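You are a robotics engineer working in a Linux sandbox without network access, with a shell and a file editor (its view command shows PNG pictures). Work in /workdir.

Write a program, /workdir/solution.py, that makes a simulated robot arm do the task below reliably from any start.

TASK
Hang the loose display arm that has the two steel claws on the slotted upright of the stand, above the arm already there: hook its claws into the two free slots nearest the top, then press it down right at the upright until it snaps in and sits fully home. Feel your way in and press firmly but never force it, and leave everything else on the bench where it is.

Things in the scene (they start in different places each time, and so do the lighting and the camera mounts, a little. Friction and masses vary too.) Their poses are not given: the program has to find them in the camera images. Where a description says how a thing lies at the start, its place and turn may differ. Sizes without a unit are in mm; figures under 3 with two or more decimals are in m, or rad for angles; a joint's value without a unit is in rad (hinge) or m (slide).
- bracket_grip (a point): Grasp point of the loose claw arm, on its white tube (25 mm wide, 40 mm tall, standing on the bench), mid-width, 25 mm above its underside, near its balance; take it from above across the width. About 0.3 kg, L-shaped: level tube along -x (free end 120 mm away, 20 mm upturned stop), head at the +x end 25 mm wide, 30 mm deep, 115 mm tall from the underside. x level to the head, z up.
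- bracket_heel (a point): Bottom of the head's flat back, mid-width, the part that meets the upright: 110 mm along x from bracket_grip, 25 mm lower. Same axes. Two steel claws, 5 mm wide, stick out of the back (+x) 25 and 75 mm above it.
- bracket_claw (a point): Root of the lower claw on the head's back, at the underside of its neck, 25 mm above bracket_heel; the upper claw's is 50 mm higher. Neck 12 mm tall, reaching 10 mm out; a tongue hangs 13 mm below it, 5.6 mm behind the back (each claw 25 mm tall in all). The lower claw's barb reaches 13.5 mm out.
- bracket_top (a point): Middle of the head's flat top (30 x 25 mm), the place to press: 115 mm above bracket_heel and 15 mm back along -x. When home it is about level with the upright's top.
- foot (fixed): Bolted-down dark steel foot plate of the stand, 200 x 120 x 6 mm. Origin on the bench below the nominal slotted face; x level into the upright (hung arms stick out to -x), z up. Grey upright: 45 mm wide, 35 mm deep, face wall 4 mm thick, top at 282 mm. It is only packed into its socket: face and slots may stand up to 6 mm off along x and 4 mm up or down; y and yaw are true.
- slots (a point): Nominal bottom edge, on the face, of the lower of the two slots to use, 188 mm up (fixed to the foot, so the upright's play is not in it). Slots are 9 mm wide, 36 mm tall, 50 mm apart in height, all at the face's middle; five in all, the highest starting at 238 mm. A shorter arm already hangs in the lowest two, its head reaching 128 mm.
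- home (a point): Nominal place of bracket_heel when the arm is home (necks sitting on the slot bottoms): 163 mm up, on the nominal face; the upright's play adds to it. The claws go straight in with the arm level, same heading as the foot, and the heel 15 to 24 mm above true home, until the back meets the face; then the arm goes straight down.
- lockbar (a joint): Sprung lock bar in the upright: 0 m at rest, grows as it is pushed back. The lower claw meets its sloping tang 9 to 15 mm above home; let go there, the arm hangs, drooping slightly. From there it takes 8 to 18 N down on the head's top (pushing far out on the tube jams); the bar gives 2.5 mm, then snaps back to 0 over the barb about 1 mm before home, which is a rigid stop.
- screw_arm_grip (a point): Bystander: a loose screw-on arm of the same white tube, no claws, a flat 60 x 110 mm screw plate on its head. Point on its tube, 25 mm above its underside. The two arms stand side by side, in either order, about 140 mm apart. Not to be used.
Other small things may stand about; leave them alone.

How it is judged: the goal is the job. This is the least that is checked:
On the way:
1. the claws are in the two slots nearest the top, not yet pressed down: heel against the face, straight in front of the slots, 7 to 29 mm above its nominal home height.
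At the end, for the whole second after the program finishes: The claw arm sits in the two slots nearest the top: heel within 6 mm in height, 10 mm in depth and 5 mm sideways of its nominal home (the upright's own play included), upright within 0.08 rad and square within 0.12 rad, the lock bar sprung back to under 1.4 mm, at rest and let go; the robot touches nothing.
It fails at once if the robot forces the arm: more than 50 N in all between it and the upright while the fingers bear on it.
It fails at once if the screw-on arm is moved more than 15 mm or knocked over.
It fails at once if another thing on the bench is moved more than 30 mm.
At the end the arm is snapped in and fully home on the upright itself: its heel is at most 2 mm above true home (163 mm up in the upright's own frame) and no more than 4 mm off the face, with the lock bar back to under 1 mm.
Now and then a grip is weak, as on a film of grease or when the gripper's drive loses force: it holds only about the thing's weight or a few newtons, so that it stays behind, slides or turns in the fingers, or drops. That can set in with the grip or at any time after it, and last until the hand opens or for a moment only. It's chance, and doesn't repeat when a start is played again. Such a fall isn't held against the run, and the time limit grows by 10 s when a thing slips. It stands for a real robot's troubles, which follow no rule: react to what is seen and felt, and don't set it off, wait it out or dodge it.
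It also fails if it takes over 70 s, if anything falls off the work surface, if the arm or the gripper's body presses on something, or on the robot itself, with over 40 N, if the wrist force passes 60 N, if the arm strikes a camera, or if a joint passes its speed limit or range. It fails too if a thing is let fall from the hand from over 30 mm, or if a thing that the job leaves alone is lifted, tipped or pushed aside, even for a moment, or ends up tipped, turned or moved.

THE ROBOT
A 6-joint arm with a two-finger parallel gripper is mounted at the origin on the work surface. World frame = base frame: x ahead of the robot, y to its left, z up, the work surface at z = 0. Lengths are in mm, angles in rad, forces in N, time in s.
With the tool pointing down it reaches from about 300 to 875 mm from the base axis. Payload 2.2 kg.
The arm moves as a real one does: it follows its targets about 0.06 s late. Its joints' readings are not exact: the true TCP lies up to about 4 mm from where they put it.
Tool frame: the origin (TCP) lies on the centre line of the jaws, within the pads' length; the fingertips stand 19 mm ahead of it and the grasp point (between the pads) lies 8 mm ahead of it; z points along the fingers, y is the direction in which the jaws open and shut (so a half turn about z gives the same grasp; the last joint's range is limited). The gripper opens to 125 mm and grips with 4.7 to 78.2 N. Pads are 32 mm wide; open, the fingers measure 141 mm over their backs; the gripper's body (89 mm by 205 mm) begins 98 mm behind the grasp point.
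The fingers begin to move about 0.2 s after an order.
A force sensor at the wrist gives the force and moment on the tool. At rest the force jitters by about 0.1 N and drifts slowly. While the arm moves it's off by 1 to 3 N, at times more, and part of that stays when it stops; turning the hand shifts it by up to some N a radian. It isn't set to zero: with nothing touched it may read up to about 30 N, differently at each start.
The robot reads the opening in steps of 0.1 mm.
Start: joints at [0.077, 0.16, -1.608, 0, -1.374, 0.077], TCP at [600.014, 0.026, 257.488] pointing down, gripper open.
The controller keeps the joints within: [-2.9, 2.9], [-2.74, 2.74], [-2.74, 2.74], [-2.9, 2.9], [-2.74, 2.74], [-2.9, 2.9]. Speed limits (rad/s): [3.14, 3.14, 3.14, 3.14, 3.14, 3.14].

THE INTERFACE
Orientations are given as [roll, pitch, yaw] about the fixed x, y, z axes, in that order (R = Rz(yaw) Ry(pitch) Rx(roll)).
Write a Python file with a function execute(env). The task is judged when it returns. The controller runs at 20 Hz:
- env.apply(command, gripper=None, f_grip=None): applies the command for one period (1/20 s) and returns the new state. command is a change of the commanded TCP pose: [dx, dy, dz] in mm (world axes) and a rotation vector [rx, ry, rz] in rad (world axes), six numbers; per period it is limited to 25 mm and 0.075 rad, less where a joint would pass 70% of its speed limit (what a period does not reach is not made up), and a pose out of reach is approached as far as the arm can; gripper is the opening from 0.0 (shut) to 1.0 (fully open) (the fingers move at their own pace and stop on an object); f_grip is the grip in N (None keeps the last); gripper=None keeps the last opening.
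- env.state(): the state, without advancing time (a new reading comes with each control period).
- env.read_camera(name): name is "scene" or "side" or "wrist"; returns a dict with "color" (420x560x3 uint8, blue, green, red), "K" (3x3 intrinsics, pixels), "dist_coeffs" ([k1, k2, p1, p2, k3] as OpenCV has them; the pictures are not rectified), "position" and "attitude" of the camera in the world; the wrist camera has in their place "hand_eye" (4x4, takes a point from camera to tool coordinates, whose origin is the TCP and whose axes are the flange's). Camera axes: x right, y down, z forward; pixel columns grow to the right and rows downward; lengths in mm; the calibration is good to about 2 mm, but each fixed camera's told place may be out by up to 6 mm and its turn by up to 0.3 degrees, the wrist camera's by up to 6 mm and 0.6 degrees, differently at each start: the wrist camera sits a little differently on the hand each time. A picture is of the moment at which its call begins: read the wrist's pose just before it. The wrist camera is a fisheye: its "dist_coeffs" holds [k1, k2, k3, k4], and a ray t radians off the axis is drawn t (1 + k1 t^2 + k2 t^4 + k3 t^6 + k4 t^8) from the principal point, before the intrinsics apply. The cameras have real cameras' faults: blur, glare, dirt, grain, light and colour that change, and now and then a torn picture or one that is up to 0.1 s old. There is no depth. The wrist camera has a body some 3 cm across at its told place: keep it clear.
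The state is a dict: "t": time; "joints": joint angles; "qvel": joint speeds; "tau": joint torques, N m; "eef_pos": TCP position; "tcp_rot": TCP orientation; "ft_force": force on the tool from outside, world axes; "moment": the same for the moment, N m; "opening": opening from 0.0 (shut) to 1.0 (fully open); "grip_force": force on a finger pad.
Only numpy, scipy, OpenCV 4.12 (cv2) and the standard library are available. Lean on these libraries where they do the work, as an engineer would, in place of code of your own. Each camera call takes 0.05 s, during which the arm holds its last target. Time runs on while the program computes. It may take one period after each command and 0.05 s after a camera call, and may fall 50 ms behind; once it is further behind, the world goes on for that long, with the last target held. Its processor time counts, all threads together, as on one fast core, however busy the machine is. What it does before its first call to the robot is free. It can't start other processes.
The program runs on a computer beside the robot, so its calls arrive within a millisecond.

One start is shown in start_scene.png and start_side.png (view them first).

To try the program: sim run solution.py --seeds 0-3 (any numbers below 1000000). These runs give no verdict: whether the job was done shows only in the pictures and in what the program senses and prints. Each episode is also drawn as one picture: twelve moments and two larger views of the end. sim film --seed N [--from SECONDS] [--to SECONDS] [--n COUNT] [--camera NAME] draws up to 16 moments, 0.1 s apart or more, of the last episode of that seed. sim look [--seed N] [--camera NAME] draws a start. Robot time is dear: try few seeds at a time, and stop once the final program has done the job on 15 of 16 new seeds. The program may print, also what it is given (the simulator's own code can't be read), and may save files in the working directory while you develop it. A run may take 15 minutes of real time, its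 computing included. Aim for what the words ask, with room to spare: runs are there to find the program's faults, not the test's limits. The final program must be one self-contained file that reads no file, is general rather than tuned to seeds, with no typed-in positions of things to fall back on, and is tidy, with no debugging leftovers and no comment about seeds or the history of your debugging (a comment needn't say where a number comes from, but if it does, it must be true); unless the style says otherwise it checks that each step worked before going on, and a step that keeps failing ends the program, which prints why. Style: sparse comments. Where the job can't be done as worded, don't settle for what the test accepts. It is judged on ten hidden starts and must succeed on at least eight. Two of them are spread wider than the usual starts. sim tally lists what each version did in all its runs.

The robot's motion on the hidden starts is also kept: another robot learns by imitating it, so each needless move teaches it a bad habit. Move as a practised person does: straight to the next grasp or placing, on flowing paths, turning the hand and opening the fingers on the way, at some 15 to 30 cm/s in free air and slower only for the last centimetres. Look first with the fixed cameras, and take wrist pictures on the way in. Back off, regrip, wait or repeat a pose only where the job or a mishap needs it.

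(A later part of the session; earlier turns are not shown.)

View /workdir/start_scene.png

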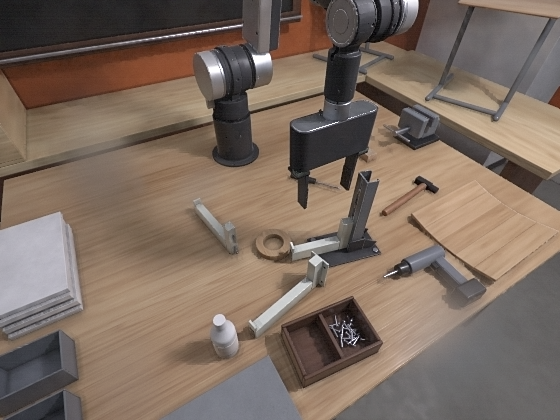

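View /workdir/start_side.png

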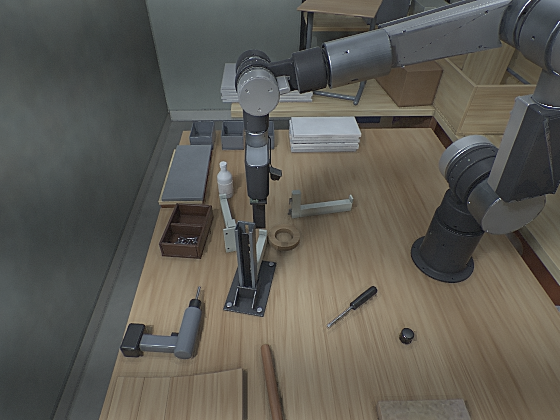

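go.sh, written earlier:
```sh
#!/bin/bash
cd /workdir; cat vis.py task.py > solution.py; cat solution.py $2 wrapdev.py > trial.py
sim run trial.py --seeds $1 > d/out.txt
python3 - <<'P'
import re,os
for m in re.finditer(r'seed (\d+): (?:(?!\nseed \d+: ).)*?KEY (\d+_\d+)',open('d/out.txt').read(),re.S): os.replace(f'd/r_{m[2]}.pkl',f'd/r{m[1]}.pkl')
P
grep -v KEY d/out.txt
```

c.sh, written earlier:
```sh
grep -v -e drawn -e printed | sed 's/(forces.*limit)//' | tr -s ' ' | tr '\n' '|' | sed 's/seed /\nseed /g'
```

```bash
cd /workdir && cat vis.py
```

```bash
cd /workdir && cat task.py; cat go.sh c.sh wrapdev.py drop.py
```

```text
import copy
import functools

import cv2
import numpy as np
from scipy.linalg import block_diag
from scipy.spatial.transform import Rotation

cv2.setNumThreads(1)


# ---------------------------------------------------------------- geometry

def pose(p=(0, 0, 0), rotvec=(0, 0, 0)):
    T = np.eye(4)
    T[:3, :3] = cv2.Rodrigues(np.array(rotvec, float))[0]
    T[:3, 3] = p
    return T


def pose_rpy(p, rpy):
    return pose(p, Rotation.from_euler("xyz", rpy).as_rotvec())


def flat(x, y, yaw):
    return pose((x, y, 0), (0, 0, yaw))


def inv(T):
    out = np.eye(4)
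    out[:3, :3] = T[:3, :3].T
    out[:3, 3] = -T[:3, 3] @ T[:3, :3]
    return out


def carry(T, points):
    return np.asarray(points, float) @ T[:3, :3].T + T[:3, 3]


def skew(v):
    return np.array([[0, -v[2], v[1]], [v[2], 0, -v[0]], [-v[1], v[0], 0]])


def heading(T):
    return np.arctan2(T[1, 0], T[0, 0])


def lean(T):
    return np.arccos(min(abs(T[2, 2]), 1))


def wrap(angle):
    return (angle + np.pi) % (2 * np.pi) - np.pi


class Shape:
    """Boxes (x0, x1, y0, y1, z0, z1) and lines, with points strung along their edges; plain boxes only hide."""

    def __init__(self, boxes=(), plain=(), lines=(), step=5.0):
        every = np.array(list(boxes) + list(plain), float).reshape(-1, 6)
        self.lo, self.hi = every[:, ::2], every[:, 1::2]
        points, along = [np.zeros((0, 3))], [np.zeros((0, 3))]

        def string(p, q, keep=lambda at: at):
            length = np.linalg.norm(q - p)
            n = max(int(round(length / step)), 2)
            points.append(keep(p + (np.arange(n)[:, None] + 0.5) / n * (q - p)))
            along.append(np.tile((q - p) / n, (len(points[-1]), 1)))

        for lo, hi in zip(self.lo[:len(boxes)], self.hi):
            for a in np.flatnonzero(hi - lo > 8):
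                u, v, w = np.roll(np.eye(3), -a, 0) * (hi - lo)
                around = [0.2 * (i * np.sign(v) + j * np.sign(w)) for i in (-1, 1) for j in (-1, 1)]
                for p in (lo, lo + v, lo + w, lo + v + w):
                    string(p, p + u, lambda at: at[np.sum([self.contains(at + d) for d in around], 0) % 2 == 1])
        for p, q in np.array(lines, float):
            string(p, q)
        self.points, self.along = np.vstack(points), np.vstack(along)

    def contains(self, p):
        return ((p[:, None] > self.lo) & (p[:, None] < self.hi)).all(2).any(1)

    def hides(self, p, eye):
        ray = eye - p
        ray = np.where(np.abs(ray) < 1e-9, 1e-9, ray)[:, None]
        a, b = (self.lo + 0.1 - p[:, None]) / ray, (self.hi - 0.1 - p[:, None]) / ray
        enter, leave = np.minimum(a, b).max(2), np.maximum(a, b).min(2)
        return ((enter < leave) & (leave > 0) & (enter < 1)).any(1)


def arm_boxes(length, z=0.0):
    """An arm with its heel at (0, 0, z): tube, head and stop."""
    return [(-length, -30, -12.5, 12.5, z, z + 40), (-30, 0, -12.5, 12.5, z, z + 115),
            (-length - 3, -length, -12.5, 12.5, z, z + 60)]


def slot_lines(z):
    corners = [(0, -4.5, z), (0, 4.5, z), (0, 4.5, z + 36), (0, -4.5, z + 36)]
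    return list(zip(corners, corners[1:] + corners[:1]))


def finger_shape(gap):
    y = gap / 2
    return Shape(lines=[line for s in (-1, 1) for line in (((16, s * y, 19), (-16, s * y, 19)),
                                                           ((16, s * (y + 4), 17), (16, s * (y + 10), -40)))], step=4)


def bottle_shape(eye):
    """The bottle's cap and its outline as seen from `eye`."""
    def ring(radius, z, angles):
        angles = np.arctan2(eye[1], eye[0]) + np.array(angles)
        return np.column_stack([radius * np.cos(angles), radius * np.sin(angles), np.full(len(angles), z)])

    sides = (-np.pi / 2, np.pi / 2)
    lines = list(zip(ring(28.5, 3, sides), ring(28.5, 88, sides)))
    for arc in (ring(13, 150, np.linspace(0, 2 * np.pi, 11)), ring(28.5, 1, np.linspace(*sides, 9))):
        lines += zip(arc, arc[1:])
    return Shape(lines=lines)


def hand_shape(gap, body):
    y = gap / 2
    fingers = [(-16, 16, y, y + 11, -90, 19), (-16, 16, -y - 11, -y, -90, 19)]
    return Shape(plain=fingers + body * [(-18, 18, -y - 50, y + 50, -90, -78), (-34, 34, -85, 85, -195, -88),
                                         (-22, 22, -104, 104, -195, -88), (-50, 50, -50, 50, -480, -195)])


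ARM = Shape(arm_boxes(230))
SCREW_ARM = Shape(arm_boxes(230) + [(0, 3, -30, 30, 0, 110)])
FOOT = Shape([(-100, 100, -60, 60, 0, 6)], plain=[(-5, 45, -28, 28, 6, 45), (45, 90, -28, 28, 6, 25)], step=7)
UPRIGHT = Shape([(0, 4, -22.5, 22.5, 45, 282), (4, 35, -22.5, -19.5, 45, 282), (4, 35, 19.5, 22.5, 45, 282)]
                + arm_boxes(180, 13), lines=slot_lines(138) + slot_lines(188) + slot_lines(238))
ARM_ENDS = np.array([(-230, 0, 0), (0, 0, 0), (0, 0, 115)])
BOTTLE_POINTS = np.array([(r * np.cos(a), r * np.sin(a), z) for a in np.arange(16) * np.pi / 8
                          for r, z in ((29, 20), (29, 60), (29, 95), (20, 115), (14, 130), (14, 150))])
SHAPES = {"arm": ARM, "other": SCREW_ARM, "foot": FOOT, "upright": UPRIGHT}


# ---------------------------------------------------------------- pictures

class Picture:
    def __init__(self, name, shot, hand, gap, twist=np.zeros(6)):
        self.name, self.hand, self.gap, self.twist = name, hand, gap, twist
        self.blocker = hand_shape(gap, body=name != "wrist")
        self.K, self.dist = np.array(shot["K"], float), np.array(shot["dist_coeffs"], float)
        self.color = shot["color"].astype(np.float32)
        self.opponent = cv2.transform(cv2.GaussianBlur(self.color, (0, 0), 0.5),
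                                      np.array([[0.3, 0.45, 0.25], [-1.0, 0.2, 0.8], [-0.25, 0.6, -0.35]]))
        self.told = np.array(shot["hand_eye"]) if name == "wrist" else pose_rpy(shot["position"], shot["attitude"])

    def project(self, p):
        """Pixels of points given in camera axes, and their derivatives by the points."""
        p = np.array(p, float).reshape(-1, 1, 3)
        p[..., 2] = np.maximum(p[..., 2], 1.0)
        model, column = (cv2.fisheye, 11) if self.name == "wrist" else (cv2, 3)
        uv, jacobian = model.projectPoints(p, np.zeros(3), np.zeros(3), self.K, self.dist)
        return uv[:, 0], jacobian[:, column:column + 3].reshape(-1, 2, 3)

    def edge_profiles(self, uv, normal, offsets):
        """Strength, 0 to 1, of the colour step across each model edge at each offset in pixels."""
        tangent = normal[:, ::-1] * (1, -1)
        at = (uv[:, None, None] + normal[:, None, None] * offsets[:, None, None]
              + tangent[:, None, None] * np.array([-1.2, 0, 1.2])[:, None])
        shift = 0.6 * normal[:, None, None]
        step = (sample(self.opponent, at + shift) - sample(self.opponent, at - shift)).mean(2)
        strength = np.linalg.norm(step, axis=2)
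        return strength / (strength + 14)

    def darkening(self, uv, normal):
        return np.tanh((sample(self.opponent, uv - normal) - sample(self.opponent, uv + normal))[:, 0] / 60)

    @functools.cached_property
    def not_wood(self):
        """Per pixel, 0 for the bench's wood to 1 for grey, white or black."""
        b, g, r = cv2.split(cv2.GaussianBlur(self.color, (0, 0), 0.8))
        warmth = (r - b) / (r + b + 60)
        small = cv2.resize(np.clip(warmth * 300 + 60, 0, 255).astype(np.uint8), None, fx=0.25, fy=0.25,
                           interpolation=cv2.INTER_AREA)
        small = cv2.medianBlur(cv2.dilate(small, np.ones((3, 3))), 25)
        wood = (cv2.resize(small, warmth.shape[::-1]).astype(np.float32) - 60) / 300
        return np.clip((wood - warmth) / np.maximum(wood, 0.12) * 2.2 - 0.45, 0, 1)


def sample(image, uv):
    uv = uv.astype(np.float32)
    out = cv2.remap(image, uv.reshape(len(uv), -1, 2), None, cv2.INTER_LINEAR, borderMode=cv2.BORDER_REPLICATE)
    return out.reshape(uv.shape[:-1] + image.shape[2:])


CELL, RIM = 5.0, 52
GRID_X, GRID_Y = np.arange(280, 880, CELL), np.arange(-560, 560, CELL)


def search_bench(pic, probes, count, turns=72, near=None):
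    """Best (score, x, y, yaw) on the bench for weighted probe points (x, y, z, weight)."""
    nx, ny = len(GRID_X), len(GRID_Y)
    levels = {}
    for z in {p[2] for p in probes}:
        x, y = np.meshgrid(GRID_X[0] + CELL * np.arange(-RIM, nx + RIM), GRID_Y[0] + CELL * np.arange(-RIM, ny + RIM),
                           indexing="ij")
        coarse = np.stack([x, y, np.full_like(x, z)], -1)[::4, ::4]
        uv = pic.project(carry(inv(pic.told), coarse.reshape(-1, 3)))[0].reshape(coarse.shape[:2] + (2,))
        uv = sample(uv.astype(np.float32), np.indices(x.shape)[::-1].transpose(1, 2, 0) / 4)
        levels[z] = cv2.remap(pic.not_wood, uv, None, cv2.INTER_LINEAR, borderValue=0.5)
    yaws = np.arange(turns) * 2 * np.pi / turns
    score = np.zeros((len(yaws), nx, ny), np.float32)
    probes = np.array(probes, float)
    for total, yaw in zip(score, yaws):
        cells = np.rint(carry(flat(0, 0, yaw), probes[:, :3])[:, :2] / CELL).astype(int) + RIM
        for (i, j), z, weight in zip(cells, probes[:, 2], probes[:, 3]):
            cv2.scaleAdd(levels[z][i:i + nx, j:j + ny], weight, total, total)
    if near is not None:
        score[:, np.hypot(GRID_X[:, None] - near[0], GRID_Y - near[1]) > 240] = -1
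    found = []
    for _ in range(count):
        k, i, j = np.unravel_index(score.argmax(), score.shape)
        found.append((float(score[k, i, j]), GRID_X[i], GRID_Y[j], wrap(yaws[k])))
        score[np.arange(k - 5, k + 6) % len(yaws), max(i - 9, 0):i + 10, max(j - 9, 0):j + 10] = -1
    return found


def weighted(points, total):
    return [(*p, total / len(points)) for p in points]


ARM_PROBES = (weighted([(x, y, 20) for x in range(-105, 106, 30) for y in (-7, 7)], 0.65)
              + weighted([(95, 0, z) for z in (60, 85, 108)], 0.35)
              + weighted([(x, y, 20) for x in range(-100, 51, 30) for y in (-40, 40)], -0.45)
              + weighted([(-165, 0, 20), (-105, 0, 108), (150, 0, 20), (95, 0, 165)], -0.25))
LYING_PROBES = {side: weighted([(x, side * y, 12) for x in range(-105, 106, 30) for y in (10, 30)], 0.65)
                + weighted([(95, side * y, 12) for y in (60, 85, 105)], 0.35)
                + weighted([(x, side * y, 12) for x in range(-100, 51, 30) for y in (-22, 62)], -0.45)
                + weighted([(-150, side * 20, 12), (145, side * 20, 12), (95, side * 140, 12)], -0.25)
                for side in (-1, 1)}
BOTTLE_PROBES = (weighted([(0, 0, z) for z in (20, 60, 110, 145)]
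                          + [(20 * np.cos(a), 20 * np.sin(a), 60) for a in np.arange(4) * np.pi / 2], 1.0)
                 + weighted([(65 * np.cos(a), 65 * np.sin(a), 60) for a in np.arange(8) * np.pi / 4], -0.4))
STAND_PROBES = (weighted([(x, y, 6) for x in (-90, -45, 0, 45, 90) for y in (-50, 50)] + [(90, 0, 6)], 0.55)
                + weighted([(17, y, z) for y in (-12, 12) for z in (120, 190, 260)], 0.3)
                + weighted([(x, 0, 33) for x in (-150, -120)], 0.15)
                + weighted([(x, y, 6) for x in (-90, -45, 0, 45, 90) for y in (-74, 74)]
                           + [(114, y, 6) for y in (-40, 0, 40)] + [(-114, y, 6) for y in (-50, 50)], -0.8))


# ---------------------------------------------------------------- estimation

PRIORS = {
    "arm": (6, 6, 0, 0, 0, 0.05), "other": (6, 6, 0, 0, 0, 0.05), "foot": (8, 8, 0, 0, 0, 0.06),
    "bottle": (8, 8, 0, 0, 0, 0), "play": (3.5, 0, 2.3, 0, 0, 0), "hand": (2, 2, 2, 0.003, 0.003, 0.003),
    "scene": (3, 3, 3, 0.003, 0.003, 0.003), "side": (3, 3, 3, 0.003, 0.003, 0.003),
    "wrist": (3, 3, 3, 0.006, 0.006, 0.006), "jitter": (0,) * 6,
}
BLOCK = {name: slice(6 * i, 6 * i + 6) for i, name in enumerate(PRIORS)}
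DRAWS = np.random.default_rng(0).standard_normal((3, 500, 6))
PIXEL_NOISE = 0.7


class Belief:
    """Kalman filter over the things' poses and the cameras' and the hand's errors, fed with edges in pictures."""

    def __init__(self):
        self.T = {name: np.eye(4) for name in PRIORS}
        self.P = np.diag(np.concatenate(list(PRIORS.values())).astype(float) ** 2)
        self.known, self.held, self.last_hand = set(), False, None

    def copy(self):
        twin = copy.copy(self)
        twin.T, twin.P, twin.known = dict(self.T), self.P.copy(), set(self.known)
        return twin

    def place(self, name, T, sigma=None):
        self.T[name] = T
        self.P[BLOCK[name]] = self.P[:, BLOCK[name]] = 0
        self.P[BLOCK[name], BLOCK[name]] = np.diag(np.square(PRIORS[name] if sigma is None else sigma))
        self.known.add(name)

    def loosen(self, name, sigma):
        self.P[BLOCK[name], BLOCK[name]] += np.diag(np.square(sigma))

    def true_hand(self, read, errors=("hand",)):
        at = pose(read[:3, 3])
        for name in errors:
            read = at @ self.T[name] @ inv(at) @ read
        return read

    def read_hand(self, true):
        """What the joints read when the hand truly stands at a pose."""
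        read = pose(true[:3, 3] - self.T["hand"][:3, 3])
        read[:3, :3] = self.T["hand"][:3, :3].T @ true[:3, :3]
        return read

    def upright(self):
        return self.T["foot"] @ self.T["play"]

    def change_frame(self, read, sign):
        """Pass the hand's uncertainty into the arm's pose (1, on letting go) or take it out (-1, on gripping)."""
        hand = self.true_hand(read)
        arm = hand @ self.T["arm"] if self.held else self.T["arm"]
        A, R = np.eye(len(self.P)), arm[:3, :3].T
        A[BLOCK["arm"], BLOCK["hand"]] = sign * np.block([[R, -R @ skew(arm[:3, 3] - hand[:3, 3])], [0 * R, R]])
        self.P = A @ self.P @ A.T
        self.held = sign < 0
        self.T["arm"] = inv(hand) @ arm if self.held else arm

    def grip(self, read):
        """The jaws centre and square the arm; its place along and across the pads stays as seen."""
        self.change_frame(read, -1)
        T = self.T["arm"]
        side = np.array([0, np.sign(T[1, 1]), 0])
        x = T[:3, 0] * (1, 0, 1) / np.hypot(T[0, 0], T[2, 0])
        self.T["arm"] = pose(T[:3, 3] * (1, 0, 1))
        self.T["arm"][:3, :3] = np.column_stack([x, side, np.cross(x, side)])
        squared = BLOCK["arm"].start + np.array([1, 3, 5])
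        self.P[squared] = self.P[:, squared] = 0
        self.loosen("arm", (1.0, 0.25, 0.5, 0.003, 0.004, 0.003))

    def slackened(self, pitch=0.0, slide=0.0, slack=1.0):
        """A copy in which the held arm has turned and slid lengthwise between the pads, and may have done so more."""
        twin, pads = self.copy(), pose((0, 0, 8))
        twin.T["arm"] = pads @ pose((slide, 0, 0), (0, pitch, 0)) @ inv(pads) @ self.T["arm"]
        x, _, z = (inv(twin.T["arm"]) @ pads)[:3, 3]
        swing = 0.035 * np.array([-z, 0, x, 0, 1, 0])
        twin.loosen("arm", (slack, 0, 4, 0, 0, 0))
        twin.P[BLOCK["arm"], BLOCK["arm"]] += np.outer(swing, swing)
        return twin

    def frames(self, pic):
        """For the camera and each part: its pose, and the frames of the blocks that move it."""
        T = self.T
        hand = self.true_hand(pic.hand, ("hand", "jitter"))
        by_hand = dict.fromkeys(("hand", "jitter"), pose(hand[:3, 3]))
        wrist = pic.name == "wrist"
        camera = (hand @ pic.told if wrist else pic.told) @ T[pic.name]
        arm = hand @ T["arm"] if self.held else T["arm"]
        upright = self.upright()
        out = {"camera": (camera, {pic.name: camera, **(by_hand if wrist else {})}), "fingers": (hand, by_hand)}
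        if "arm" in self.known:
            out["arm"] = (arm, {"arm": arm, **(by_hand if self.held else {})})
        for name in self.known & {"other", "bottle", "foot"}:
            out[name] = (T[name], {name: T[name]})
        if "foot" in self.known:
            out["upright"] = (upright, {"foot": T["foot"], "play": upright})
        return out

    def shape(self, pic, part):
        if part == "bottle":
            return bottle_shape(pic.told[:3, 3] - self.T["bottle"][:3, 3])
        return finger_shape(pic.gap) if part == "fingers" else SHAPES[part]

    def visible(self, pic, part, points):
        frames = self.frames(pic)
        camera, hand = frames["camera"][0], frames["fingers"][0]
        world = carry(frames[part][0], points)
        local = carry(inv(camera), world)
        uv = pic.project(local)[0]
        seen = (local[:, 2] > 30) & (uv > 8).all(1) & (uv < np.array(pic.color.shape[1::-1]) - 8).all(1)
        blockers = [(frames[name][0], shape) for name, shape in SHAPES.items() if name in frames]
        if pic.name == "wrist":
            ray = (world - camera[:3, 3]) @ hand[:3, :3]
            seen &= (ray[:, 0] > -0.5 * ray[:, 2]) & (local[:, 2] > 0.45 * np.linalg.norm(local, axis=1))
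        if part != "fingers":
            blockers.append((hand, pic.blocker))
        for T, shape in blockers:
            back = inv(T)
            seen[seen] = ~shape.hides(carry(back, world[seen]), carry(back, camera[:3, 3]))
        return seen

    def linearise(self, pic, part, points, along):
        """Edge points' pixels, normals, weights, and the derivative of their normal shift by the state."""
        frames = self.frames(pic)
        (camera, camera_blocks), (T, part_blocks) = frames["camera"], frames[part]
        world = carry(T, points)
        uv, duv = pic.project(carry(inv(camera), world))
        duv = duv @ camera[:3, :3].T
        tangent = np.einsum("nij,nj->ni", duv, along @ T[:3, :3].T)
        length = np.linalg.norm(tangent, axis=1) + 1e-6
        normal = tangent[:, ::-1] * (-1, 1) / length[:, None]
        pull = np.einsum("ni,nij->nj", normal, duv)
        moment = np.cross(world, pull)
        J = np.zeros((len(uv), len(self.P)))
        for sign, blocks in ((1, part_blocks), (-1, camera_blocks)):
            for name, F in blocks.items():
                turn = moment - pull @ skew(F[:3, 3]).T
                J[:, BLOCK[name]] += sign * np.hstack([pull @ F[:3, :3], turn @ F[:3, :3]])
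        return uv, normal, np.minimum(length / 4, 1), J

    def begin(self, pic):
        """Start on a picture: the arm's error has drifted with its travel, and the picture may be a little old."""
        if self.last_hand is not None:
            far = np.linalg.norm(pic.hand[:3, 3] - self.last_hand[:3, 3]) / 500
            turn = abs(wrap(heading(pic.hand) - heading(self.last_hand))) / 4
            self.loosen("hand", np.array(PRIORS["hand"]) * 0.7 * np.sqrt(min(far + turn, 1)))
        self.last_hand = pic.hand
        self.place("jitter", np.eye(4), (0.25, 0.25, 0.25, 0.0007, 0.0007, 0.0007))
        self.P[BLOCK["jitter"], BLOCK["jitter"]] += np.outer(pic.twist, pic.twist) * 0.05 ** 2

    def fit(self, pics, part, least=0.0):
        """Fit a part's edges in pictures of one moment; returns their mean strength. Below `least` it is not kept."""
        views = []
        for pic in pics:
            shape = self.shape(pic, part)
            seen = self.visible(pic, part, shape.points)
            if seen.sum() >= 8:
                views.append((pic, shape.points[seen], shape.along[seen]))
        if not views:
            return 0.0
        prior = dict(self.T)
        values, vectors = np.linalg.eigh(self.P)
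        root = vectors * np.sqrt(np.maximum(values, 0))

        def adopt(z):
            delta = root @ z[:len(root)]
            self.T = {name: prior[name] @ pose(delta[b][:3], delta[b][3:]) for name, b in BLOCK.items()}

        def edges():
            each = [self.linearise(pic, part, points, along) for pic, points, along in views]
            lines = [(view[0], uv, normal) for view, (uv, normal, _, _) in zip(views, each)]
            return lines, np.concatenate([e[2] for e in each]), np.vstack([e[3] for e in each]) @ root

        z = np.append(rough_fit(*edges()), np.zeros(len(views)))
        offsets = np.arange(-2.5, 2.6, 0.5)
        for window in (1.3, 1.0):
            adopt(z)
            lines, weight, A = edges()
            peaks = [nearest_peaks(pic.edge_profiles(uv, n, offsets), offsets, window) for pic, uv, n in lines]
            shift, strength = np.hstack(peaks)
            # Bright things bloom: edges show a little to their dark side, by an amount fitted for each picture.
            bloom = 0.3 * block_diag(*[pic.darkening(uv + peak[0][:, None] * n, n)
                                       for (pic, uv, n), peak in zip(lines, peaks)]).T
            target = shift - bloom.sum(1) + A @ z[:len(root)]
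            A = np.hstack([A, bloom])
            for _ in range(3):
                w = weight * strength ** 2 / (1 + ((target - A @ z) / (0.5 * window)) ** 2) / PIXEL_NOISE ** 2
                information = np.eye(len(z)) + A.T @ (w[:, None] * A)
                z = np.linalg.solve(information, A.T @ (w * target))
        support = np.average(strength * np.exp(-0.5 * ((target - A @ z) / 0.7) ** 2), weights=weight)
        if support < least:
            self.T = prior
        else:
            adopt(z)
            self.P = root @ np.linalg.inv(information)[:len(root), :len(root)] @ root.T
        return support


def rough_fit(lines, weight, A):
    """Random search, in the prior's whitened coordinates, for the state that lays most edges on colour steps."""
    few = np.arange(len(A)) % (1 + len(A) // (120 * len(lines))) == 0
    masks = np.split(few, np.cumsum([len(uv) for _, uv, _ in lines])[:-1])
    weight, A = weight[few], A[few]
    variance, axes = np.linalg.eigh(A.T @ A / len(A))
    spread, axes = np.sqrt(np.maximum(variance[-6:], 1e-9)), axes[:, -6:]
    reach = int(min(3.5 * np.linalg.norm(spread) + 3, 30))
    offsets = np.arange(-2 * reach, 2 * reach + 1) / 2
    profiles = np.vstack([pic.edge_profiles(uv[m], n[m], offsets) for (pic, uv, n), m in zip(lines, masks) if m.any()])
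    profiles = (profiles - profiles.mean(1, keepdims=True)) * (weight / weight.sum())[:, None]
    rows = np.arange(len(A)) * len(offsets)
    best = np.zeros((1, 6))
    scales = (1.3, np.minimum(1.0 / spread, 0.7), np.minimum(0.4 / spread, 0.4))
    for draws, scale, blur in zip(DRAWS, scales, (2, 1, 0.6)):
        z = np.vstack([best, best[np.arange(len(draws)) % len(best)] + draws * scale])
        index = np.clip(np.rint(z @ (A @ axes).T * 2).astype(int) + 2 * reach, 0, 4 * reach)
        smooth = cv2.GaussianBlur(profiles, (11, 1), blur)
        score = smooth.ravel()[rows + index].sum(1) - 0.002 * (z ** 2).sum(1)
        best = z[np.argsort(-score)[:8]]
    return axes @ best[0]


def nearest_peaks(profiles, offsets, window):
    left, mid, right = profiles[:, :-2], profiles[:, 1:-1], profiles[:, 2:]
    merit = mid * ((mid >= left) & (mid > right)) * np.exp(-0.5 * (offsets[1:-1] / window) ** 2)
    at = np.arange(len(mid)), merit.argmax(1)
    a, b, c = left[at], mid[at], right[at]
    fine = np.clip(0.5 * (c - a) / np.maximum(2 * b - a - c, 1e-6), -0.5, 0.5)
    return offsets[1:-1][at[1]] + fine * (offsets[1] - offsets[0]), b * (merit[at] > 0)


# ---------------------------------------------------------------- finding things

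class Failure(Exception):
    pass


HEEL = pose((110, 0, 0))


def fit_all(belief, pics, parts, least=0.0):
    """Fit parts one after another; returns their mean edge strength."""
    belief.begin(pics[0])
    return np.mean([belief.fit(pics, part, least) for part in parts])


def find_stand(belief, scene, side):
    trials = []
    for score, *place in search_bench(side, STAND_PROBES, 2):
        trial = belief.copy()
        trial.place("foot", flat(*place))
        trials.append((fit_all(trial, (side, scene), ("foot", "upright")), score, trial))
    support, score, best = max(trials, key=lambda t: t[0] + 0.3 * t[1])
    if support < 0.3:
        raise Failure("the stand is not to be seen")
    return best


def spine(T):
    return carry(T, [(x, 0, 0) for x in range(-225, 1, 15)])[:, :2]


def separation(a, b):
    return np.linalg.norm(spine(a)[:, None] - spine(b), axis=2).min()


def on_stand(belief, T):
    return separation(T, belief.T["foot"] @ pose((45, 0, 0))) < 22


def find_arms(belief, scene, side):
    """Both loose arms, the claw arm told from the other by the screw plate."""
    trials = []
    for score, *place in search_bench(scene, ARM_PROBES, 14):
        T = flat(*place) @ HEEL
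        if on_stand(belief, T):
            continue
        trial = belief.copy()
        trial.place("arm", T)
        support = fit_all(trial, (scene, side), ("arm",))
        trials.append((support + 0.3 * score, trial.T["arm"], support))
    trials.sort(key=lambda t: -t[0])
    good = [T for _, T, support in trials if support > 0.33]
    apart = [T for T in good if separation(T, good[0]) > 25]
    if not apart:
        raise Failure("the two loose arms are not both to be seen")
    pairs = []
    for claw, screw in ((good[0], apart[0]), (apart[0], good[0])):
        trial = belief.copy()
        trial.place("arm", claw, (3, 3, 0, 0, 0, 0.02))
        trial.place("other", screw, (3, 3, 0, 0, 0, 0.02))
        pairs.append((fit_all(trial, (scene, side), ("arm", "other")), trial))
    return max(pairs, key=lambda p: p[0])[1]


def find_bottle(belief, scene, side):
    """The bottle is the one thing about that is tall enough to meet the gripper's body at the grasp."""
    trials = []
    for score, x, y, _ in search_bench(scene, BOTTLE_PROBES, 8, turns=1, near=carry(belief.T["arm"], (-110, 0, 0))):
        if min(np.linalg.norm(spine(belief.T[name]) - (x, y), axis=1).min() for name in ("arm", "other")) < 45:
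            continue
        trial = belief.copy()
        trial.place("bottle", flat(x, y, 0))
        trials.append((fit_all(trial, (scene, side), ("bottle",)) + 0.3 * score, trial))
    return max(trials + [(0.57, belief)], key=lambda t: t[0])[1]


def find_claw_arm(belief, pics, last_place):
    """The claw arm where it last stood, or else standing or lying anywhere on the bench; None if it is not seen."""
    def attempt(T):
        trial = belief.copy()
        trial.place("arm", T, (8, 8, 0, 0, 0, 0.07) if lean(T) < 1 else (8, 0, 8, 0, 0.07, 0))
        return fit_all(trial, pics, ("arm",)), trial

    trials = [attempt(last_place)]
    if trials[0][0] < 0.45:
        postures = [(ARM_PROBES, HEEL)] + [(probes, pose((110, 0, 12.5), (-side * np.pi / 2, 0, 0)))
                                           for side, probes in LYING_PROBES.items()]
        places = [flat(*place) @ heel for probes, heel in postures for pic in pics if pic.name != "wrist"
                  for _, *place in search_bench(pic, probes, 8)]
        trials += [attempt(T) for T in places if separation(T, belief.T["other"]) > 15 and not on_stand(belief, T)]
    support, best = max(trials, key=lambda t: t[0])
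    print("again", sorted([round(float(t[0]), 2) for t in trials])[::-1][:6], best.T["arm"][:3, 3].round(), round(lean(best.T["arm"]), 1))
    return best if support > 0.4 else None
```

```text


# ---------------------------------------------------------------- motion

PERIOD = 0.05
STROKE = 125.0
DOWN = pose(rotvec=(np.pi, 0, 0))
START = np.array([600.014, 0.026, 257.488, 0, 0, 0])


def to_pose(v):
    """Hand coordinates are x, y, z, unwrapped yaw, and two tilts about the turned axes."""
    return pose(v[:3], (0, 0, v[3])) @ pose(rotvec=(v[4], v[5], 0)) @ DOWN


def to_coordinates(T, near_yaw):
    turn = Rotation.from_matrix((T @ DOWN)[:3, :3])
    z, w = turn.as_quat()[2:]
    yaw = near_yaw + wrap(2 * np.arctan2(z, w) - near_yaw)
    return np.r_[T[:3, 3], yaw, (Rotation.from_rotvec((0, 0, -yaw)) * turn).as_rotvec()[:2]]


def progress(t, duration, ramp):
    """Share done of a move at even speed between two cosine ramps."""
    def ramped(t):
        u = np.clip(t, 0, ramp)
        return (u - ramp / np.pi * np.sin(np.pi * u / ramp)) / 2 + max(t - ramp, 0)
    return (ramped(t) - ramped(t - duration + ramp)) / (duration - ramp)


class Robot:
    """Plays moves that may overlap in time, so that corners are rounded and corrections blend in."""

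    def __init__(self, env):
        self.env, self.state = env, env.state()
        self.command, self.goal = START.copy(), START.copy()
        self.clock, self.span, self.moves = 0.0, PERIOD, []
        self.rate = np.zeros(6)
        self.gripper = {}

    @property
    def hand(self):
        return pose_rpy(self.state["eef_pos"], self.state["tcp_rot"])

    @property
    def gap(self):
        return self.state["opening"] * STROKE

    @property
    def force(self):
        return np.array(self.state["ft_force"])

    @property
    def end(self):
        return max([self.clock] + [start + duration for _, start, duration, _ in self.moves])

    def jaws(self, gap, force):
        self.gripper = {"gripper": gap / STROKE, "f_grip": force}

    def plan(self, goal, speed=280.0, ramp=0.45, overlap=None):
        """Add a move to `goal`: at once, or `overlap` seconds before the planned moves end."""
        change = goal - self.goal
        cruise = max(np.linalg.norm(change[:3]) / speed, np.linalg.norm(change[3:]) / 1.3, ramp)
        start = self.clock if overlap is None else max(self.clock, self.end - overlap)
        self.moves.append((change, start, cruise + ramp, ramp))
        self.goal = np.array(goal)

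    def correct(self, goal):
        self.plan(goal, speed=80.0, ramp=0.17)

    def brake(self):
        """Drop the planned moves and ease out of the present one."""
        self.moves = [(self.rate * 0.25, self.clock - 0.25, 0.5, 0.25)]
        self.goal = self.command + self.rate * 0.125
        self.run()

    def step(self, velocity=(0, 0, 0)):
        span, self.span = self.span, PERIOD
        self.clock += span
        self.goal[:3] += span * np.asarray(velocity)
        self.moves = [m for m in self.moves if m[1] + m[2] > self.clock]
        target = self.goal - sum(m[0] * (1 - progress(self.clock - m[1], *m[2:])) for m in self.moves)
        change = target - self.command
        change /= max(1, np.linalg.norm(change[:3]) / 24, np.linalg.norm(change[3:]) / 0.072)
        turn = Rotation.from_matrix((to_pose(self.command + change) @ inv(to_pose(self.command)))[:3, :3])
        self.command, self.rate = self.command + change, change / span
        self.state = self.env.apply(np.r_[change[:3], turn.as_rotvec()], **self.gripper)

    def run(self, before_end=0.0, watch=None):
        self.wait(self.end - before_end - self.clock, watch)

    def wait(self, seconds, watch=None):
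        for _ in range(int(np.ceil(seconds / PERIOD - 1e-6))):
            self.step()
            if watch:
                watch()

    def feel(self, direction, distance, speed, limit, zero):
        """Go along `direction`, yielding sideways, until the resistance reaches `limit` (True) or for `distance`."""
        origin = self.hand[:3, 3]
        for _ in range(int((distance / speed + 3) / PERIOD)):
            force = self.force - zero
            resistance = -force @ direction
            if resistance > limit or (self.hand[:3, 3] - origin) @ direction > distance:
                break
            aside = force + resistance * direction
            give = 1.5 * aside * max(0, 1 - 3 / (np.linalg.norm(aside) + 1e-9))
            self.step(direction * speed * np.clip((limit + 4 - resistance) / 8, 0, 1) + give)
        self.rate = np.zeros(6)
        return resistance > limit

    def ease(self, direction):
        """Take back what the target has run ahead of the hand along `direction`."""
        self.goal[:3] -= direction * ((self.goal[:3] - self.hand[:3, 3]) @ direction)

    def pictures(self, *names):
        """A picture holds the target for a period, so on the move the steps either side of it share that time."""
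        moving = bool(self.moves)
        if moving:
            self.span = 1.5 * PERIOD
            self.step()
            self.span = 1.5 * PERIOD
        pics = []
        for name in names:
            self.state = self.env.state()
            twist = np.r_[self.rate[:3], 0, 0, self.rate[3]] * moving
            pics.append(Picture(name, self.env.read_camera(name), self.hand, self.gap, twist))
        return pics


# ---------------------------------------------------------------- the job

DOWNWARD = np.array([0, 0, -1.0])
HALF_TURN = pose(rotvec=(0, 0, np.pi))
HOME, ENTRY, HEAD, STANDOFF = 163.0, 19.5, 115.0, 24.0
TRAVEL_HEIGHT = 200.0
OPEN_GAP, GRIP_FORCE = 46.0, 70.0
LEAST_SUPPORT = 0.25
ALL_CAMERAS = ("side", "scene", "wrist")
SEARCH_OFFSETS = ((0, 5), (0, -5), (3, 0), (-3, 0))
# Half sizes and lowest z, in tool axes, of the fingers, their carriages and the body.
HAND_OUTLINE = np.array([(16, OPEN_GAP / 2 + 10, 19), (18, OPEN_GAP / 2 + 50, -80), (45, 103, -90)])


class Mishap(Exception):
    """Something went wrong that letting go, looking and starting over may mend."""


def last_joint(v):
    return np.arctan2(v[1], v[0]) + np.arcsin(46 / np.hypot(v[0], v[1])) - v[3]


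def clearance(hand, points):
    p = carry(inv(hand), points)[:, None]
    outside = np.concatenate([np.abs(p[..., :2]), p[..., 2:]], -1) - HAND_OUTLINE
    return np.linalg.norm(np.maximum(outside, 0), axis=2).min()


def shift(a, b):
    """How far two beliefs differ about the arm."""
    return np.linalg.norm(carry(a.T["arm"], ARM_ENDS) - carry(b.T["arm"], ARM_ENDS), axis=1).max()


class Job:
    def __init__(self, env):
        self.robot = Robot(env)
        self.belief = Belief()
        self.grasp = self.stood = self.picked_at = None
        self.shaken, self.face = False, 0.0

    def run(self):
        self.survey()
        hung = False
        for _ in range(5):
            try:
                if not hung:
                    if lean(self.belief.T["arm"]) > 1:
                        self.stand_up()
                    self.pick()
                    self.carry()
                    self.hook()
                return self.press()
            except Mishap as mishap:
                print("Mishap:", mishap)
                self.let_go()
                hung = self.find_again()
        raise Failure("too many mishaps")

    def aim(self, true_pose):
        return to_coordinates(self.belief.read_hand(true_pose), self.robot.goal[3])

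    def reachable(self, true_pose):
        """As aim, but with the yaw wound so that the last joint is within half a turn of its middle."""
        v = self.aim(true_pose)
        v[3] += last_joint(v) - wrap(last_joint(v))
        return v

    def hand_at(self, gap, side=0.0, up=0.0):
        """The hand's pose that holds the arm at entry height, `gap` before the face."""
        return self.belief.upright() @ pose((-gap, side, HOME + ENTRY + up)) @ inv(self.belief.T["arm"])

    def from_home(self):
        b = self.belief
        arm = b.true_hand(self.robot.hand) @ b.T["arm"] if b.held else b.T["arm"]
        return inv(b.upright() @ pose((0, 0, HOME))) @ arm

    def is_hooked(self):
        T = self.from_home()
        return abs(T[0, 3]) < 5 and abs(T[1, 3]) < 5 and -5 < T[2, 3] < 15 and lean(T) < 0.15

    def survey(self):
        for tries_left in (2, 1, 0):
            scene, side, wrist = self.robot.pictures("scene", "side", "wrist")
            try:
                belief = find_arms(find_stand(Belief(), scene, side), scene, side)
                break
            except Failure:
                if not tries_left:
                    raise
        self.belief = find_bottle(belief, scene, side)
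        fit_all(self.belief, [wrist], ("fingers", "foot"), LEAST_SUPPORT)

    def obstacles(self):
        b = self.belief
        points = [carry(b.T["other"], SCREW_ARM.points), carry(b.upright(), UPRIGHT.points)]
        if "bottle" in b.known:
            points.append(carry(b.T["bottle"], BOTTLE_POINTS))
        return np.vstack(points)

    def choose_grasp(self):
        """As near the balance as leaves room for the hand; the camera over the head unless that costs much turning."""
        arm, obstacles = self.belief.T["arm"], self.obstacles()
        grasps = [pose((shift - 110, 0, 37)) @ DOWN for shift in sorted(range(-70, 51, 5), key=abs)]
        rooms = [min(clearance(arm @ grasp, obstacles), 9) for grasp in grasps]
        if max(rooms) <= 0:
            raise Failure("there is no room for the hand at the arm")
        facing = grasps[int(np.argmax(rooms))]
        options = []
        for grasp, penalty in ((facing, 0.0), (facing @ HALF_TURN, 1.5)):
            pick, hang = self.reachable(arm @ grasp), self.reachable(self.belief.upright() @ grasp)
            if max(abs(last_joint(pick)), abs(last_joint(hang))) < 2.8:
                options.append((abs(pick[3] - self.robot.goal[3]) + abs(hang[3] - pick[3]) + penalty, grasp))
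        if not options:
            raise Failure("the wrist cannot turn to both the arm and the stand")
        self.grasp = min(options, key=lambda o: o[0])[1]

    def travel(self, goal, speed=200.0):
        """Plan a way to `goal` that ends straight down: over everything unless it is right below."""
        robot = self.robot
        here = robot.goal
        if np.linalg.norm(goal[:2] - here[:2]) < 20 and abs(goal[3] - here[3]) < 0.2:
            robot.plan(np.r_[goal[:2], here[2], goal[3:]], ramp=0.2)
            return robot.plan(goal, speed=speed, overlap=0.3)
        way = np.linspace(here[:2], goal[:2], 20)[4:]
        past_stand = np.linalg.norm(way - carry(self.belief.upright(), (17, 0, 0))[:2], axis=1).min() < 110
        height = 330.0 if past_stand else TRAVEL_HEIGHT + 20 * self.belief.held
        if here[2] < height - 10:
            robot.plan(np.r_[here[:2], height, here[3:]])
        robot.plan(np.r_[goal[:2], height, goal[3:]], overlap=0.35)
        robot.plan(goal, speed=speed, overlap=0.45)

    def reach(self, grasp, force, width):
        """Go down to a grasp, given in the arm's axes, steering by the wrist camera, and close on `width`."""
        robot = self.robot
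        robot.jaws(OPEN_GAP, force)
        self.travel(self.reachable(self.belief.T["arm"] @ grasp))
        for before_end, parts in ((1.0, ("fingers", "arm", "other")), (0.5, ("arm", "other"))):
            robot.run(before_end)
            fit_all(self.belief, robot.pictures("wrist"), parts, LEAST_SUPPORT)
            robot.correct(self.aim(self.belief.T["arm"] @ grasp))
        robot.run(0.1)
        self.stood, self.picked_at = self.belief.T["arm"], robot.goal.copy()
        robot.jaws(0, force)
        for _ in range(25):
            robot.step()
            if robot.state["grip_force"] > 0.92 * force and abs(robot.gap - width) < 3:
                return
        raise Mishap("the fingers did not close firmly on the arm")

    def pick(self):
        self.choose_grasp()
        self.reach(self.grasp, GRIP_FORCE, 25)
        self.belief.grip(self.robot.hand)
        self.shaken = False

    def stand_up(self):
        """Pinch the lying arm lightly at the tip of its head and swing it up about the tube's edge."""
        robot, arm = self.robot, self.belief.T["arm"]
        side = -np.sign(arm[2, 1])
        edge = pose((0, side * 12.5, 0))
        quarter = pose(rotvec=(side * np.pi / 2, 0, 0))
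        pinch = pose((-15, -side * 11.5, 108)) @ quarter @ flat(0, 0, np.pi / 2) @ DOWN
        options = [(self.reachable(arm @ grasp), grasp) for grasp in (pinch, pinch @ HALF_TURN)]
        _, pinch = min(options, key=lambda o: abs(o[0][3] - robot.goal[3]) + 9 * (abs(last_joint(o[0])) > 2.6))

        def swung(share):
            return self.belief.T["arm"] @ edge @ pose(rotvec=(share * side * np.pi / 2, 0, 0)) @ inv(edge)

        def swing(share):
            pads = (-15, -side * 2.5, 104)
            return carry(swung(share), pads) - carry(swung(0), pads) - (0, 0, 2 * share)

        obstacles = self.obstacles()
        if min(clearance(pose(swing(share)) @ arm @ pinch, obstacles) for share in np.linspace(0, 1, 6)) < 3:
            raise Failure("there is no room to stand the fallen arm up")
        self.reach(pinch, 7, 30)
        start = robot.goal.copy()
        for t in np.arange(1, 31) * PERIOD:
            robot.step((start[:3] + swing(progress(t, 1.5, 0.45)) - robot.goal[:3]) / PERIOD)
        self.stood = swung(1)
        self.open()
        self.find_again()
        if lean(self.belief.T["arm"]) > 1:
            raise Mishap("the arm fell back on its side")

    def watch_hold(self):
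        self.shaken |= self.robot.state["grip_force"] < 0.9 * GRIP_FORCE
        if self.robot.gap < 20:
            raise Mishap("the arm left the fingers")

    def watch_lift(self):
        self.watch_hold()
        if self.shaken:
            raise Mishap("the grip went weak")

    def weigh_hold(self, pics, slides=(0,), slack=1.0):
        """Fit the arm as still firm in the fingers and as shifted: both beliefs, each with its edge strength."""
        def fitted(belief):
            return fit_all(belief, pics, ("arm",), LEAST_SUPPORT), belief

        firm = fitted(self.belief.copy())
        pitches = np.arange(-5, 6) * 0.08 if self.shaken or firm[0] < 0.38 else (0, -0.06, 0.06)
        trials = [fitted(self.belief.slackened(p, s, slack)) for s in slides for p in pitches]
        return firm, max(trials, key=lambda t: t[0])

    def glance(self, *parts):
        """A wrist picture on the move. True if the arm has plainly shifted in the fingers."""
        pics = self.robot.pictures("wrist")
        if parts:
            fit_all(self.belief, pics, parts, LEAST_SUPPORT)
        (support, firm), (best, loose) = self.weigh_hold(pics)
        print("glance %.2f %.2f %.1f" % (support, best - support, shift(firm, loose)))
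        return best > max(support + 0.1, 0.4) and shift(firm, loose) > 15

    def line_up(self, bumped):
        """Look at the upright and the held arm with all cameras. True if the arm has shifted in the fingers."""
        pics = self.robot.pictures(*ALL_CAMERAS)
        fit_all(self.belief, pics, ("foot", "upright"), LEAST_SUPPORT)
        (support, firm), (best, loose) = self.weigh_hold(pics, *(((-14, 0, 14), 5.0) if bumped else ()))
        print("hold %.2f %.3f %.1f" % (support, best - support, shift(firm, loose)))
        if max(best, support) < 0.3:
            raise Mishap("the arm has turned far in the fingers")
        sees_head = self.grasp[0, 0] > 0
        slipped = best > support + (0.03 if sees_head or self.shaken else 0.06) and shift(firm, loose) > 4
        self.belief, self.shaken = loose if slipped else firm, False
        if slipped:
            print("The arm has shifted in the fingers.")
        return slipped

    def carry(self):
        robot = self.robot
        goal = self.reachable(self.hand_at(75))
        robot.plan(np.r_[robot.goal[:2], goal[2], robot.goal[3:]], speed=250)
        lifted_at = robot.end - 0.3
        robot.plan(goal, overlap=0.4)
        robot.plan(self.aim(self.hand_at(STANDOFF)), speed=90, ramp=0.35, overlap=0.45)
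        robot.wait(lifted_at - robot.clock, self.watch_lift)
        if self.glance():
            raise Mishap("the arm does not stay firm in the fingers")
        robot.run(0.65, self.watch_hold)
        if self.glance("foot", "upright") or self.shaken:
            self.shaken = True
            robot.brake()
        else:
            robot.correct(self.aim(self.hand_at(STANDOFF)))
        robot.run(0, self.watch_hold)

    def hook(self):
        robot = self.robot
        offsets, entries = list(SEARCH_OFFSETS), 0
        for attempt in range(7):
            slipped = self.line_up(bumped=attempt > 0)
            if attempt and self.is_hooked():
                return self.open()
            if not (slipped or offsets):
                break
            offset = offsets.pop(0) if attempt and not slipped else (0, 0)
            target = self.aim(self.hand_at(STANDOFF, *offset))
            if np.abs(target - robot.goal)[:3].max() < 6:
                robot.correct(target)
                robot.run(0.3, self.watch_hold)
            else:
                robot.plan(target, speed=90, ramp=0.25)
                robot.wait(robot.end - robot.clock + 0.1, self.watch_hold)
            inward, zero = self.belief.upright()[:3, 0], robot.force
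            if not robot.feel(inward, -4 - self.from_home()[0, 3], 22, 4, zero):
                robot.feel(inward, 9, 12, 3.5, zero)
            print("in", self.from_home()[:3, 3].round(1), (robot.force - zero).round(1))
            self.watch_hold()
            robot.ease(inward)
            if self.from_home()[0, 3] > -5:
                entries += 1
                if self.lower(zero):
                    return self.open()
            if robot.feel(-inward, STANDOFF - 2 + self.from_home()[0, 3], 25, 5, zero):
                print("tug", self.from_home()[:3, 3].round(1), (robot.force - zero).round(1))
                robot.ease(inward)
                return self.open()  # it will not come away, so the claws have caught
            robot.wait(0.1, self.watch_hold)
            if entries == 2:
                break
        raise Mishap("the claws do not hook in")

    def lower(self, zero):
        """Bring the claws down onto the lock bar's tang. True if it went just as it should, so that they are hooked."""
        robot = self.robot
        entered, inward = self.from_home()[:3, 3], self.belief.upright()[:3, 0]
        self.face = min(entered[0], 0)
        touching = robot.goal.copy()
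        for _ in range(6):  # rubbing on the face would turn the arm in a weak grip
            push = (zero - robot.force) @ inward
            if push < 1.2:
                break
            robot.step(-inward * min(2 * push, 6))
        robot.plan(touching - np.r_[0.45 * inward, 0, 0, 0], ramp=0.2)
        blocked = robot.feel(DOWNWARD, 11.5, 20, 10, zero)
        print("dn", self.from_home()[:3, 3].round(1), (robot.force - zero).round(1))
        self.watch_hold()
        if not blocked and abs(entered[0]) < 2.2 and (robot.force - zero)[2] > 2.5:
            return True
        robot.ease(DOWNWARD)
        robot.wait(0.15, self.watch_hold)
        return False

    def open(self):
        robot = self.robot
        robot.jaws(OPEN_GAP, GRIP_FORCE)
        if self.belief.held:
            self.belief.change_frame(robot.hand, 1)
        for _ in range(20):
            robot.step()
            if 28 < robot.gap < OPEN_GAP + 5:
                return
        raise Failure("the fingers do not open")

    def press(self):
        """Press with the shut fingertips on the head's top, their front edge 5 mm short of the upright."""
        robot = self.robot
        for force in (22, 28, 28):
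            tips = pose((self.face - 21, 0, HOME + HEAD + 19))
            tips[:3, :3] = self.grasp[:3, :3]
            home = self.aim(self.belief.upright() @ tips)
            above = home + (0, 0, max(self.from_home()[2, 3], 0) + 12, 0, 0, 0)
            robot.plan(np.r_[robot.goal[:2], above[2], robot.goal[3:]], speed=250, ramp=0.35)
            clear_at = robot.end - 0.35
            robot.plan(above, speed=200, ramp=0.35, overlap=0.45)
            robot.wait(clear_at - robot.clock)
            robot.jaws(0, 30)
            robot.run()
            stopped = robot.feel(DOWNWARD, above[2] - home[2] + 9, 25, force, robot.force)
            felt = robot.hand[2, 3] - home[2]
            robot.plan(np.r_[robot.goal[:2], home[2] + 45, robot.goal[3:]], speed=150, ramp=0.3)
            robot.run()
            if not stopped or not self.see_hanging(np.clip(felt, 0, 12)):
                raise Mishap("the arm is not on the upright")
            print("press %.1f" % felt, self.from_home()[:3, 3].round(1), round(lean(self.from_home()), 3))
            if (felt + self.from_home()[2, 3]) / 2 < 1.8:
                return
        raise Failure("the arm does not go fully home")

    def see_hanging(self, height):
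        trial = self.belief.copy()
        trial.place("arm", trial.upright() @ pose((0, 0, HOME + height)), (1.5, 1.5, 4, 0.01, 0.025, 0.025))
        pics = self.robot.pictures(*ALL_CAMERAS)
        fit_all(trial, pics, ("foot", "upright"), LEAST_SUPPORT)
        support = fit_all(trial, pics, ("arm",), LEAST_SUPPORT)
        print("hanging %.2f" % support)
        if support > 0.33:
            self.belief = trial
        return support > 0.33

    def let_go(self):
        """Stand the arm back where it was taken if it is still in the fingers, and open them."""
        robot = self.robot
        robot.brake()
        if self.belief.held and robot.gap > 20 and not self.is_hooked():
            rest = self.picked_at[2]
            if robot.goal[2] > rest + 60:
                self.travel(self.picked_at + (0, 0, 55, 0, 0, 0))
                robot.run()
            zero = robot.force
            touched = robot.feel(DOWNWARD, robot.hand[2, 3] - rest - 10, 60, 6, zero)
            robot.jaws(0, 6)  # a light grip lets the bench level the arm
            robot.wait(0.25 * touched)
            robot.feel(DOWNWARD, robot.hand[2, 3] - rest - 1, 25, 12, zero)
            robot.ease(DOWNWARD)
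        self.open()

    def find_again(self):
        """Find the claw arm after a mishap. True if it hangs on the upright."""
        robot = self.robot
        if np.linalg.norm(robot.hand[:2, 3] - self.belief.upright()[:2, 3]) < 220 and self.see_hanging(8):
            return True
        for _ in range(3):
            pics = robot.pictures(*ALL_CAMERAS)
            belief = find_claw_arm(self.belief, pics, self.stood)
            if belief:
                self.belief = belief
                return False
            robot.plan(np.r_[robot.goal[:2], max(robot.goal[2], 330), robot.goal[3:]])
            robot.run()
        raise Failure("the claw arm is not to be found standing on the bench")


def execute(env):
    try:
        Job(env).run()
        print("The arm is hung and pressed home.")
    except Failure as failure:
        print("Stopped:", failure)
#!/bin/bash
cd /workdir; cat vis.py task.py > solution.py; cat solution.py $2 wrapdev.py > trial.py
sim run trial.py --seeds $1 > d/out.txt
python3 - <<'P'
import re,os
for m in re.finditer(r'seed (\d+): (?:(?!\nseed \d+: ).)*?KEY (\d+_\d+)',open('d/out.txt').read(),re.S): os.replace(f'd/r_{m[2]}.pkl',f'd/r{m[1]}.pkl')
P
grep -v KEY d/out.txt
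grep -v -e drawn -e printed | sed 's/(forces.*limit)//' | tr -s ' ' | tr '\n' '|' | sed 's/seed /\nseed /g'


import pickle as _pk, traceback as _tb
_exec=execute;_fit=fit_all;_L={'steps':[],'looks':[],'pics':[]}
def fit_all(belief,pics,parts,least=0.0):
    r=_fit(belief,pics,parts,least)
    if least>0:
        for p in pics:_L['looks'].append((p.name,p.idx,parts,r,dict(belief.T),set(belief.known),belief.held,belief.P.copy()))
    return r
_pi=Picture.__init__
def _p(self,*a):
    _pi(self,*a);self.idx=len(_L['pics'])-1;_L['pics'][-1]+=[self.hand,self.gap,self.twist]
Picture.__init__=_p
class _Env:
    def __init__(s,e):s.e=e
    def state(s):return s.e.state()
    def apply(s,c,**k):
        st=s.e.apply(c,**k);_L['steps'].append((np.array(c),k,st));return st
    def read_camera(s,n):
        t=s.e.state()['t'];c=s.e.read_camera(n);_L['pics'].append([n,t,c]);return c
def execute(env):
    try:_exec(_Env(env))
    except Exception:print(_tb.format_exc())
    k='%d_%d'%tuple(np.abs(_L['pics'][0][2]['position'][:2]*100));print('KEY',k)
    _pk.dump(_L,open(f'/workdir/d/r_{k}.pkl','wb'))

_step=Robot.step;_D={'t':None,'done':False}
def _st(self,*a):
    if _D['t'] is None and self.state['grip_force']>60:_D['t']=self.clock+1.0+1.2*((self.state['ft_force'][0]*100)%1)
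    if _D['t'] and _D['t']<self.clock<_D['t']+.25:
        g=self.gripper;self.gripper={'gripper':27/125,'f_grip':70};_step(self,*a);self.gripper=g
    else:_step(self,*a)
Robot.step=_st
```

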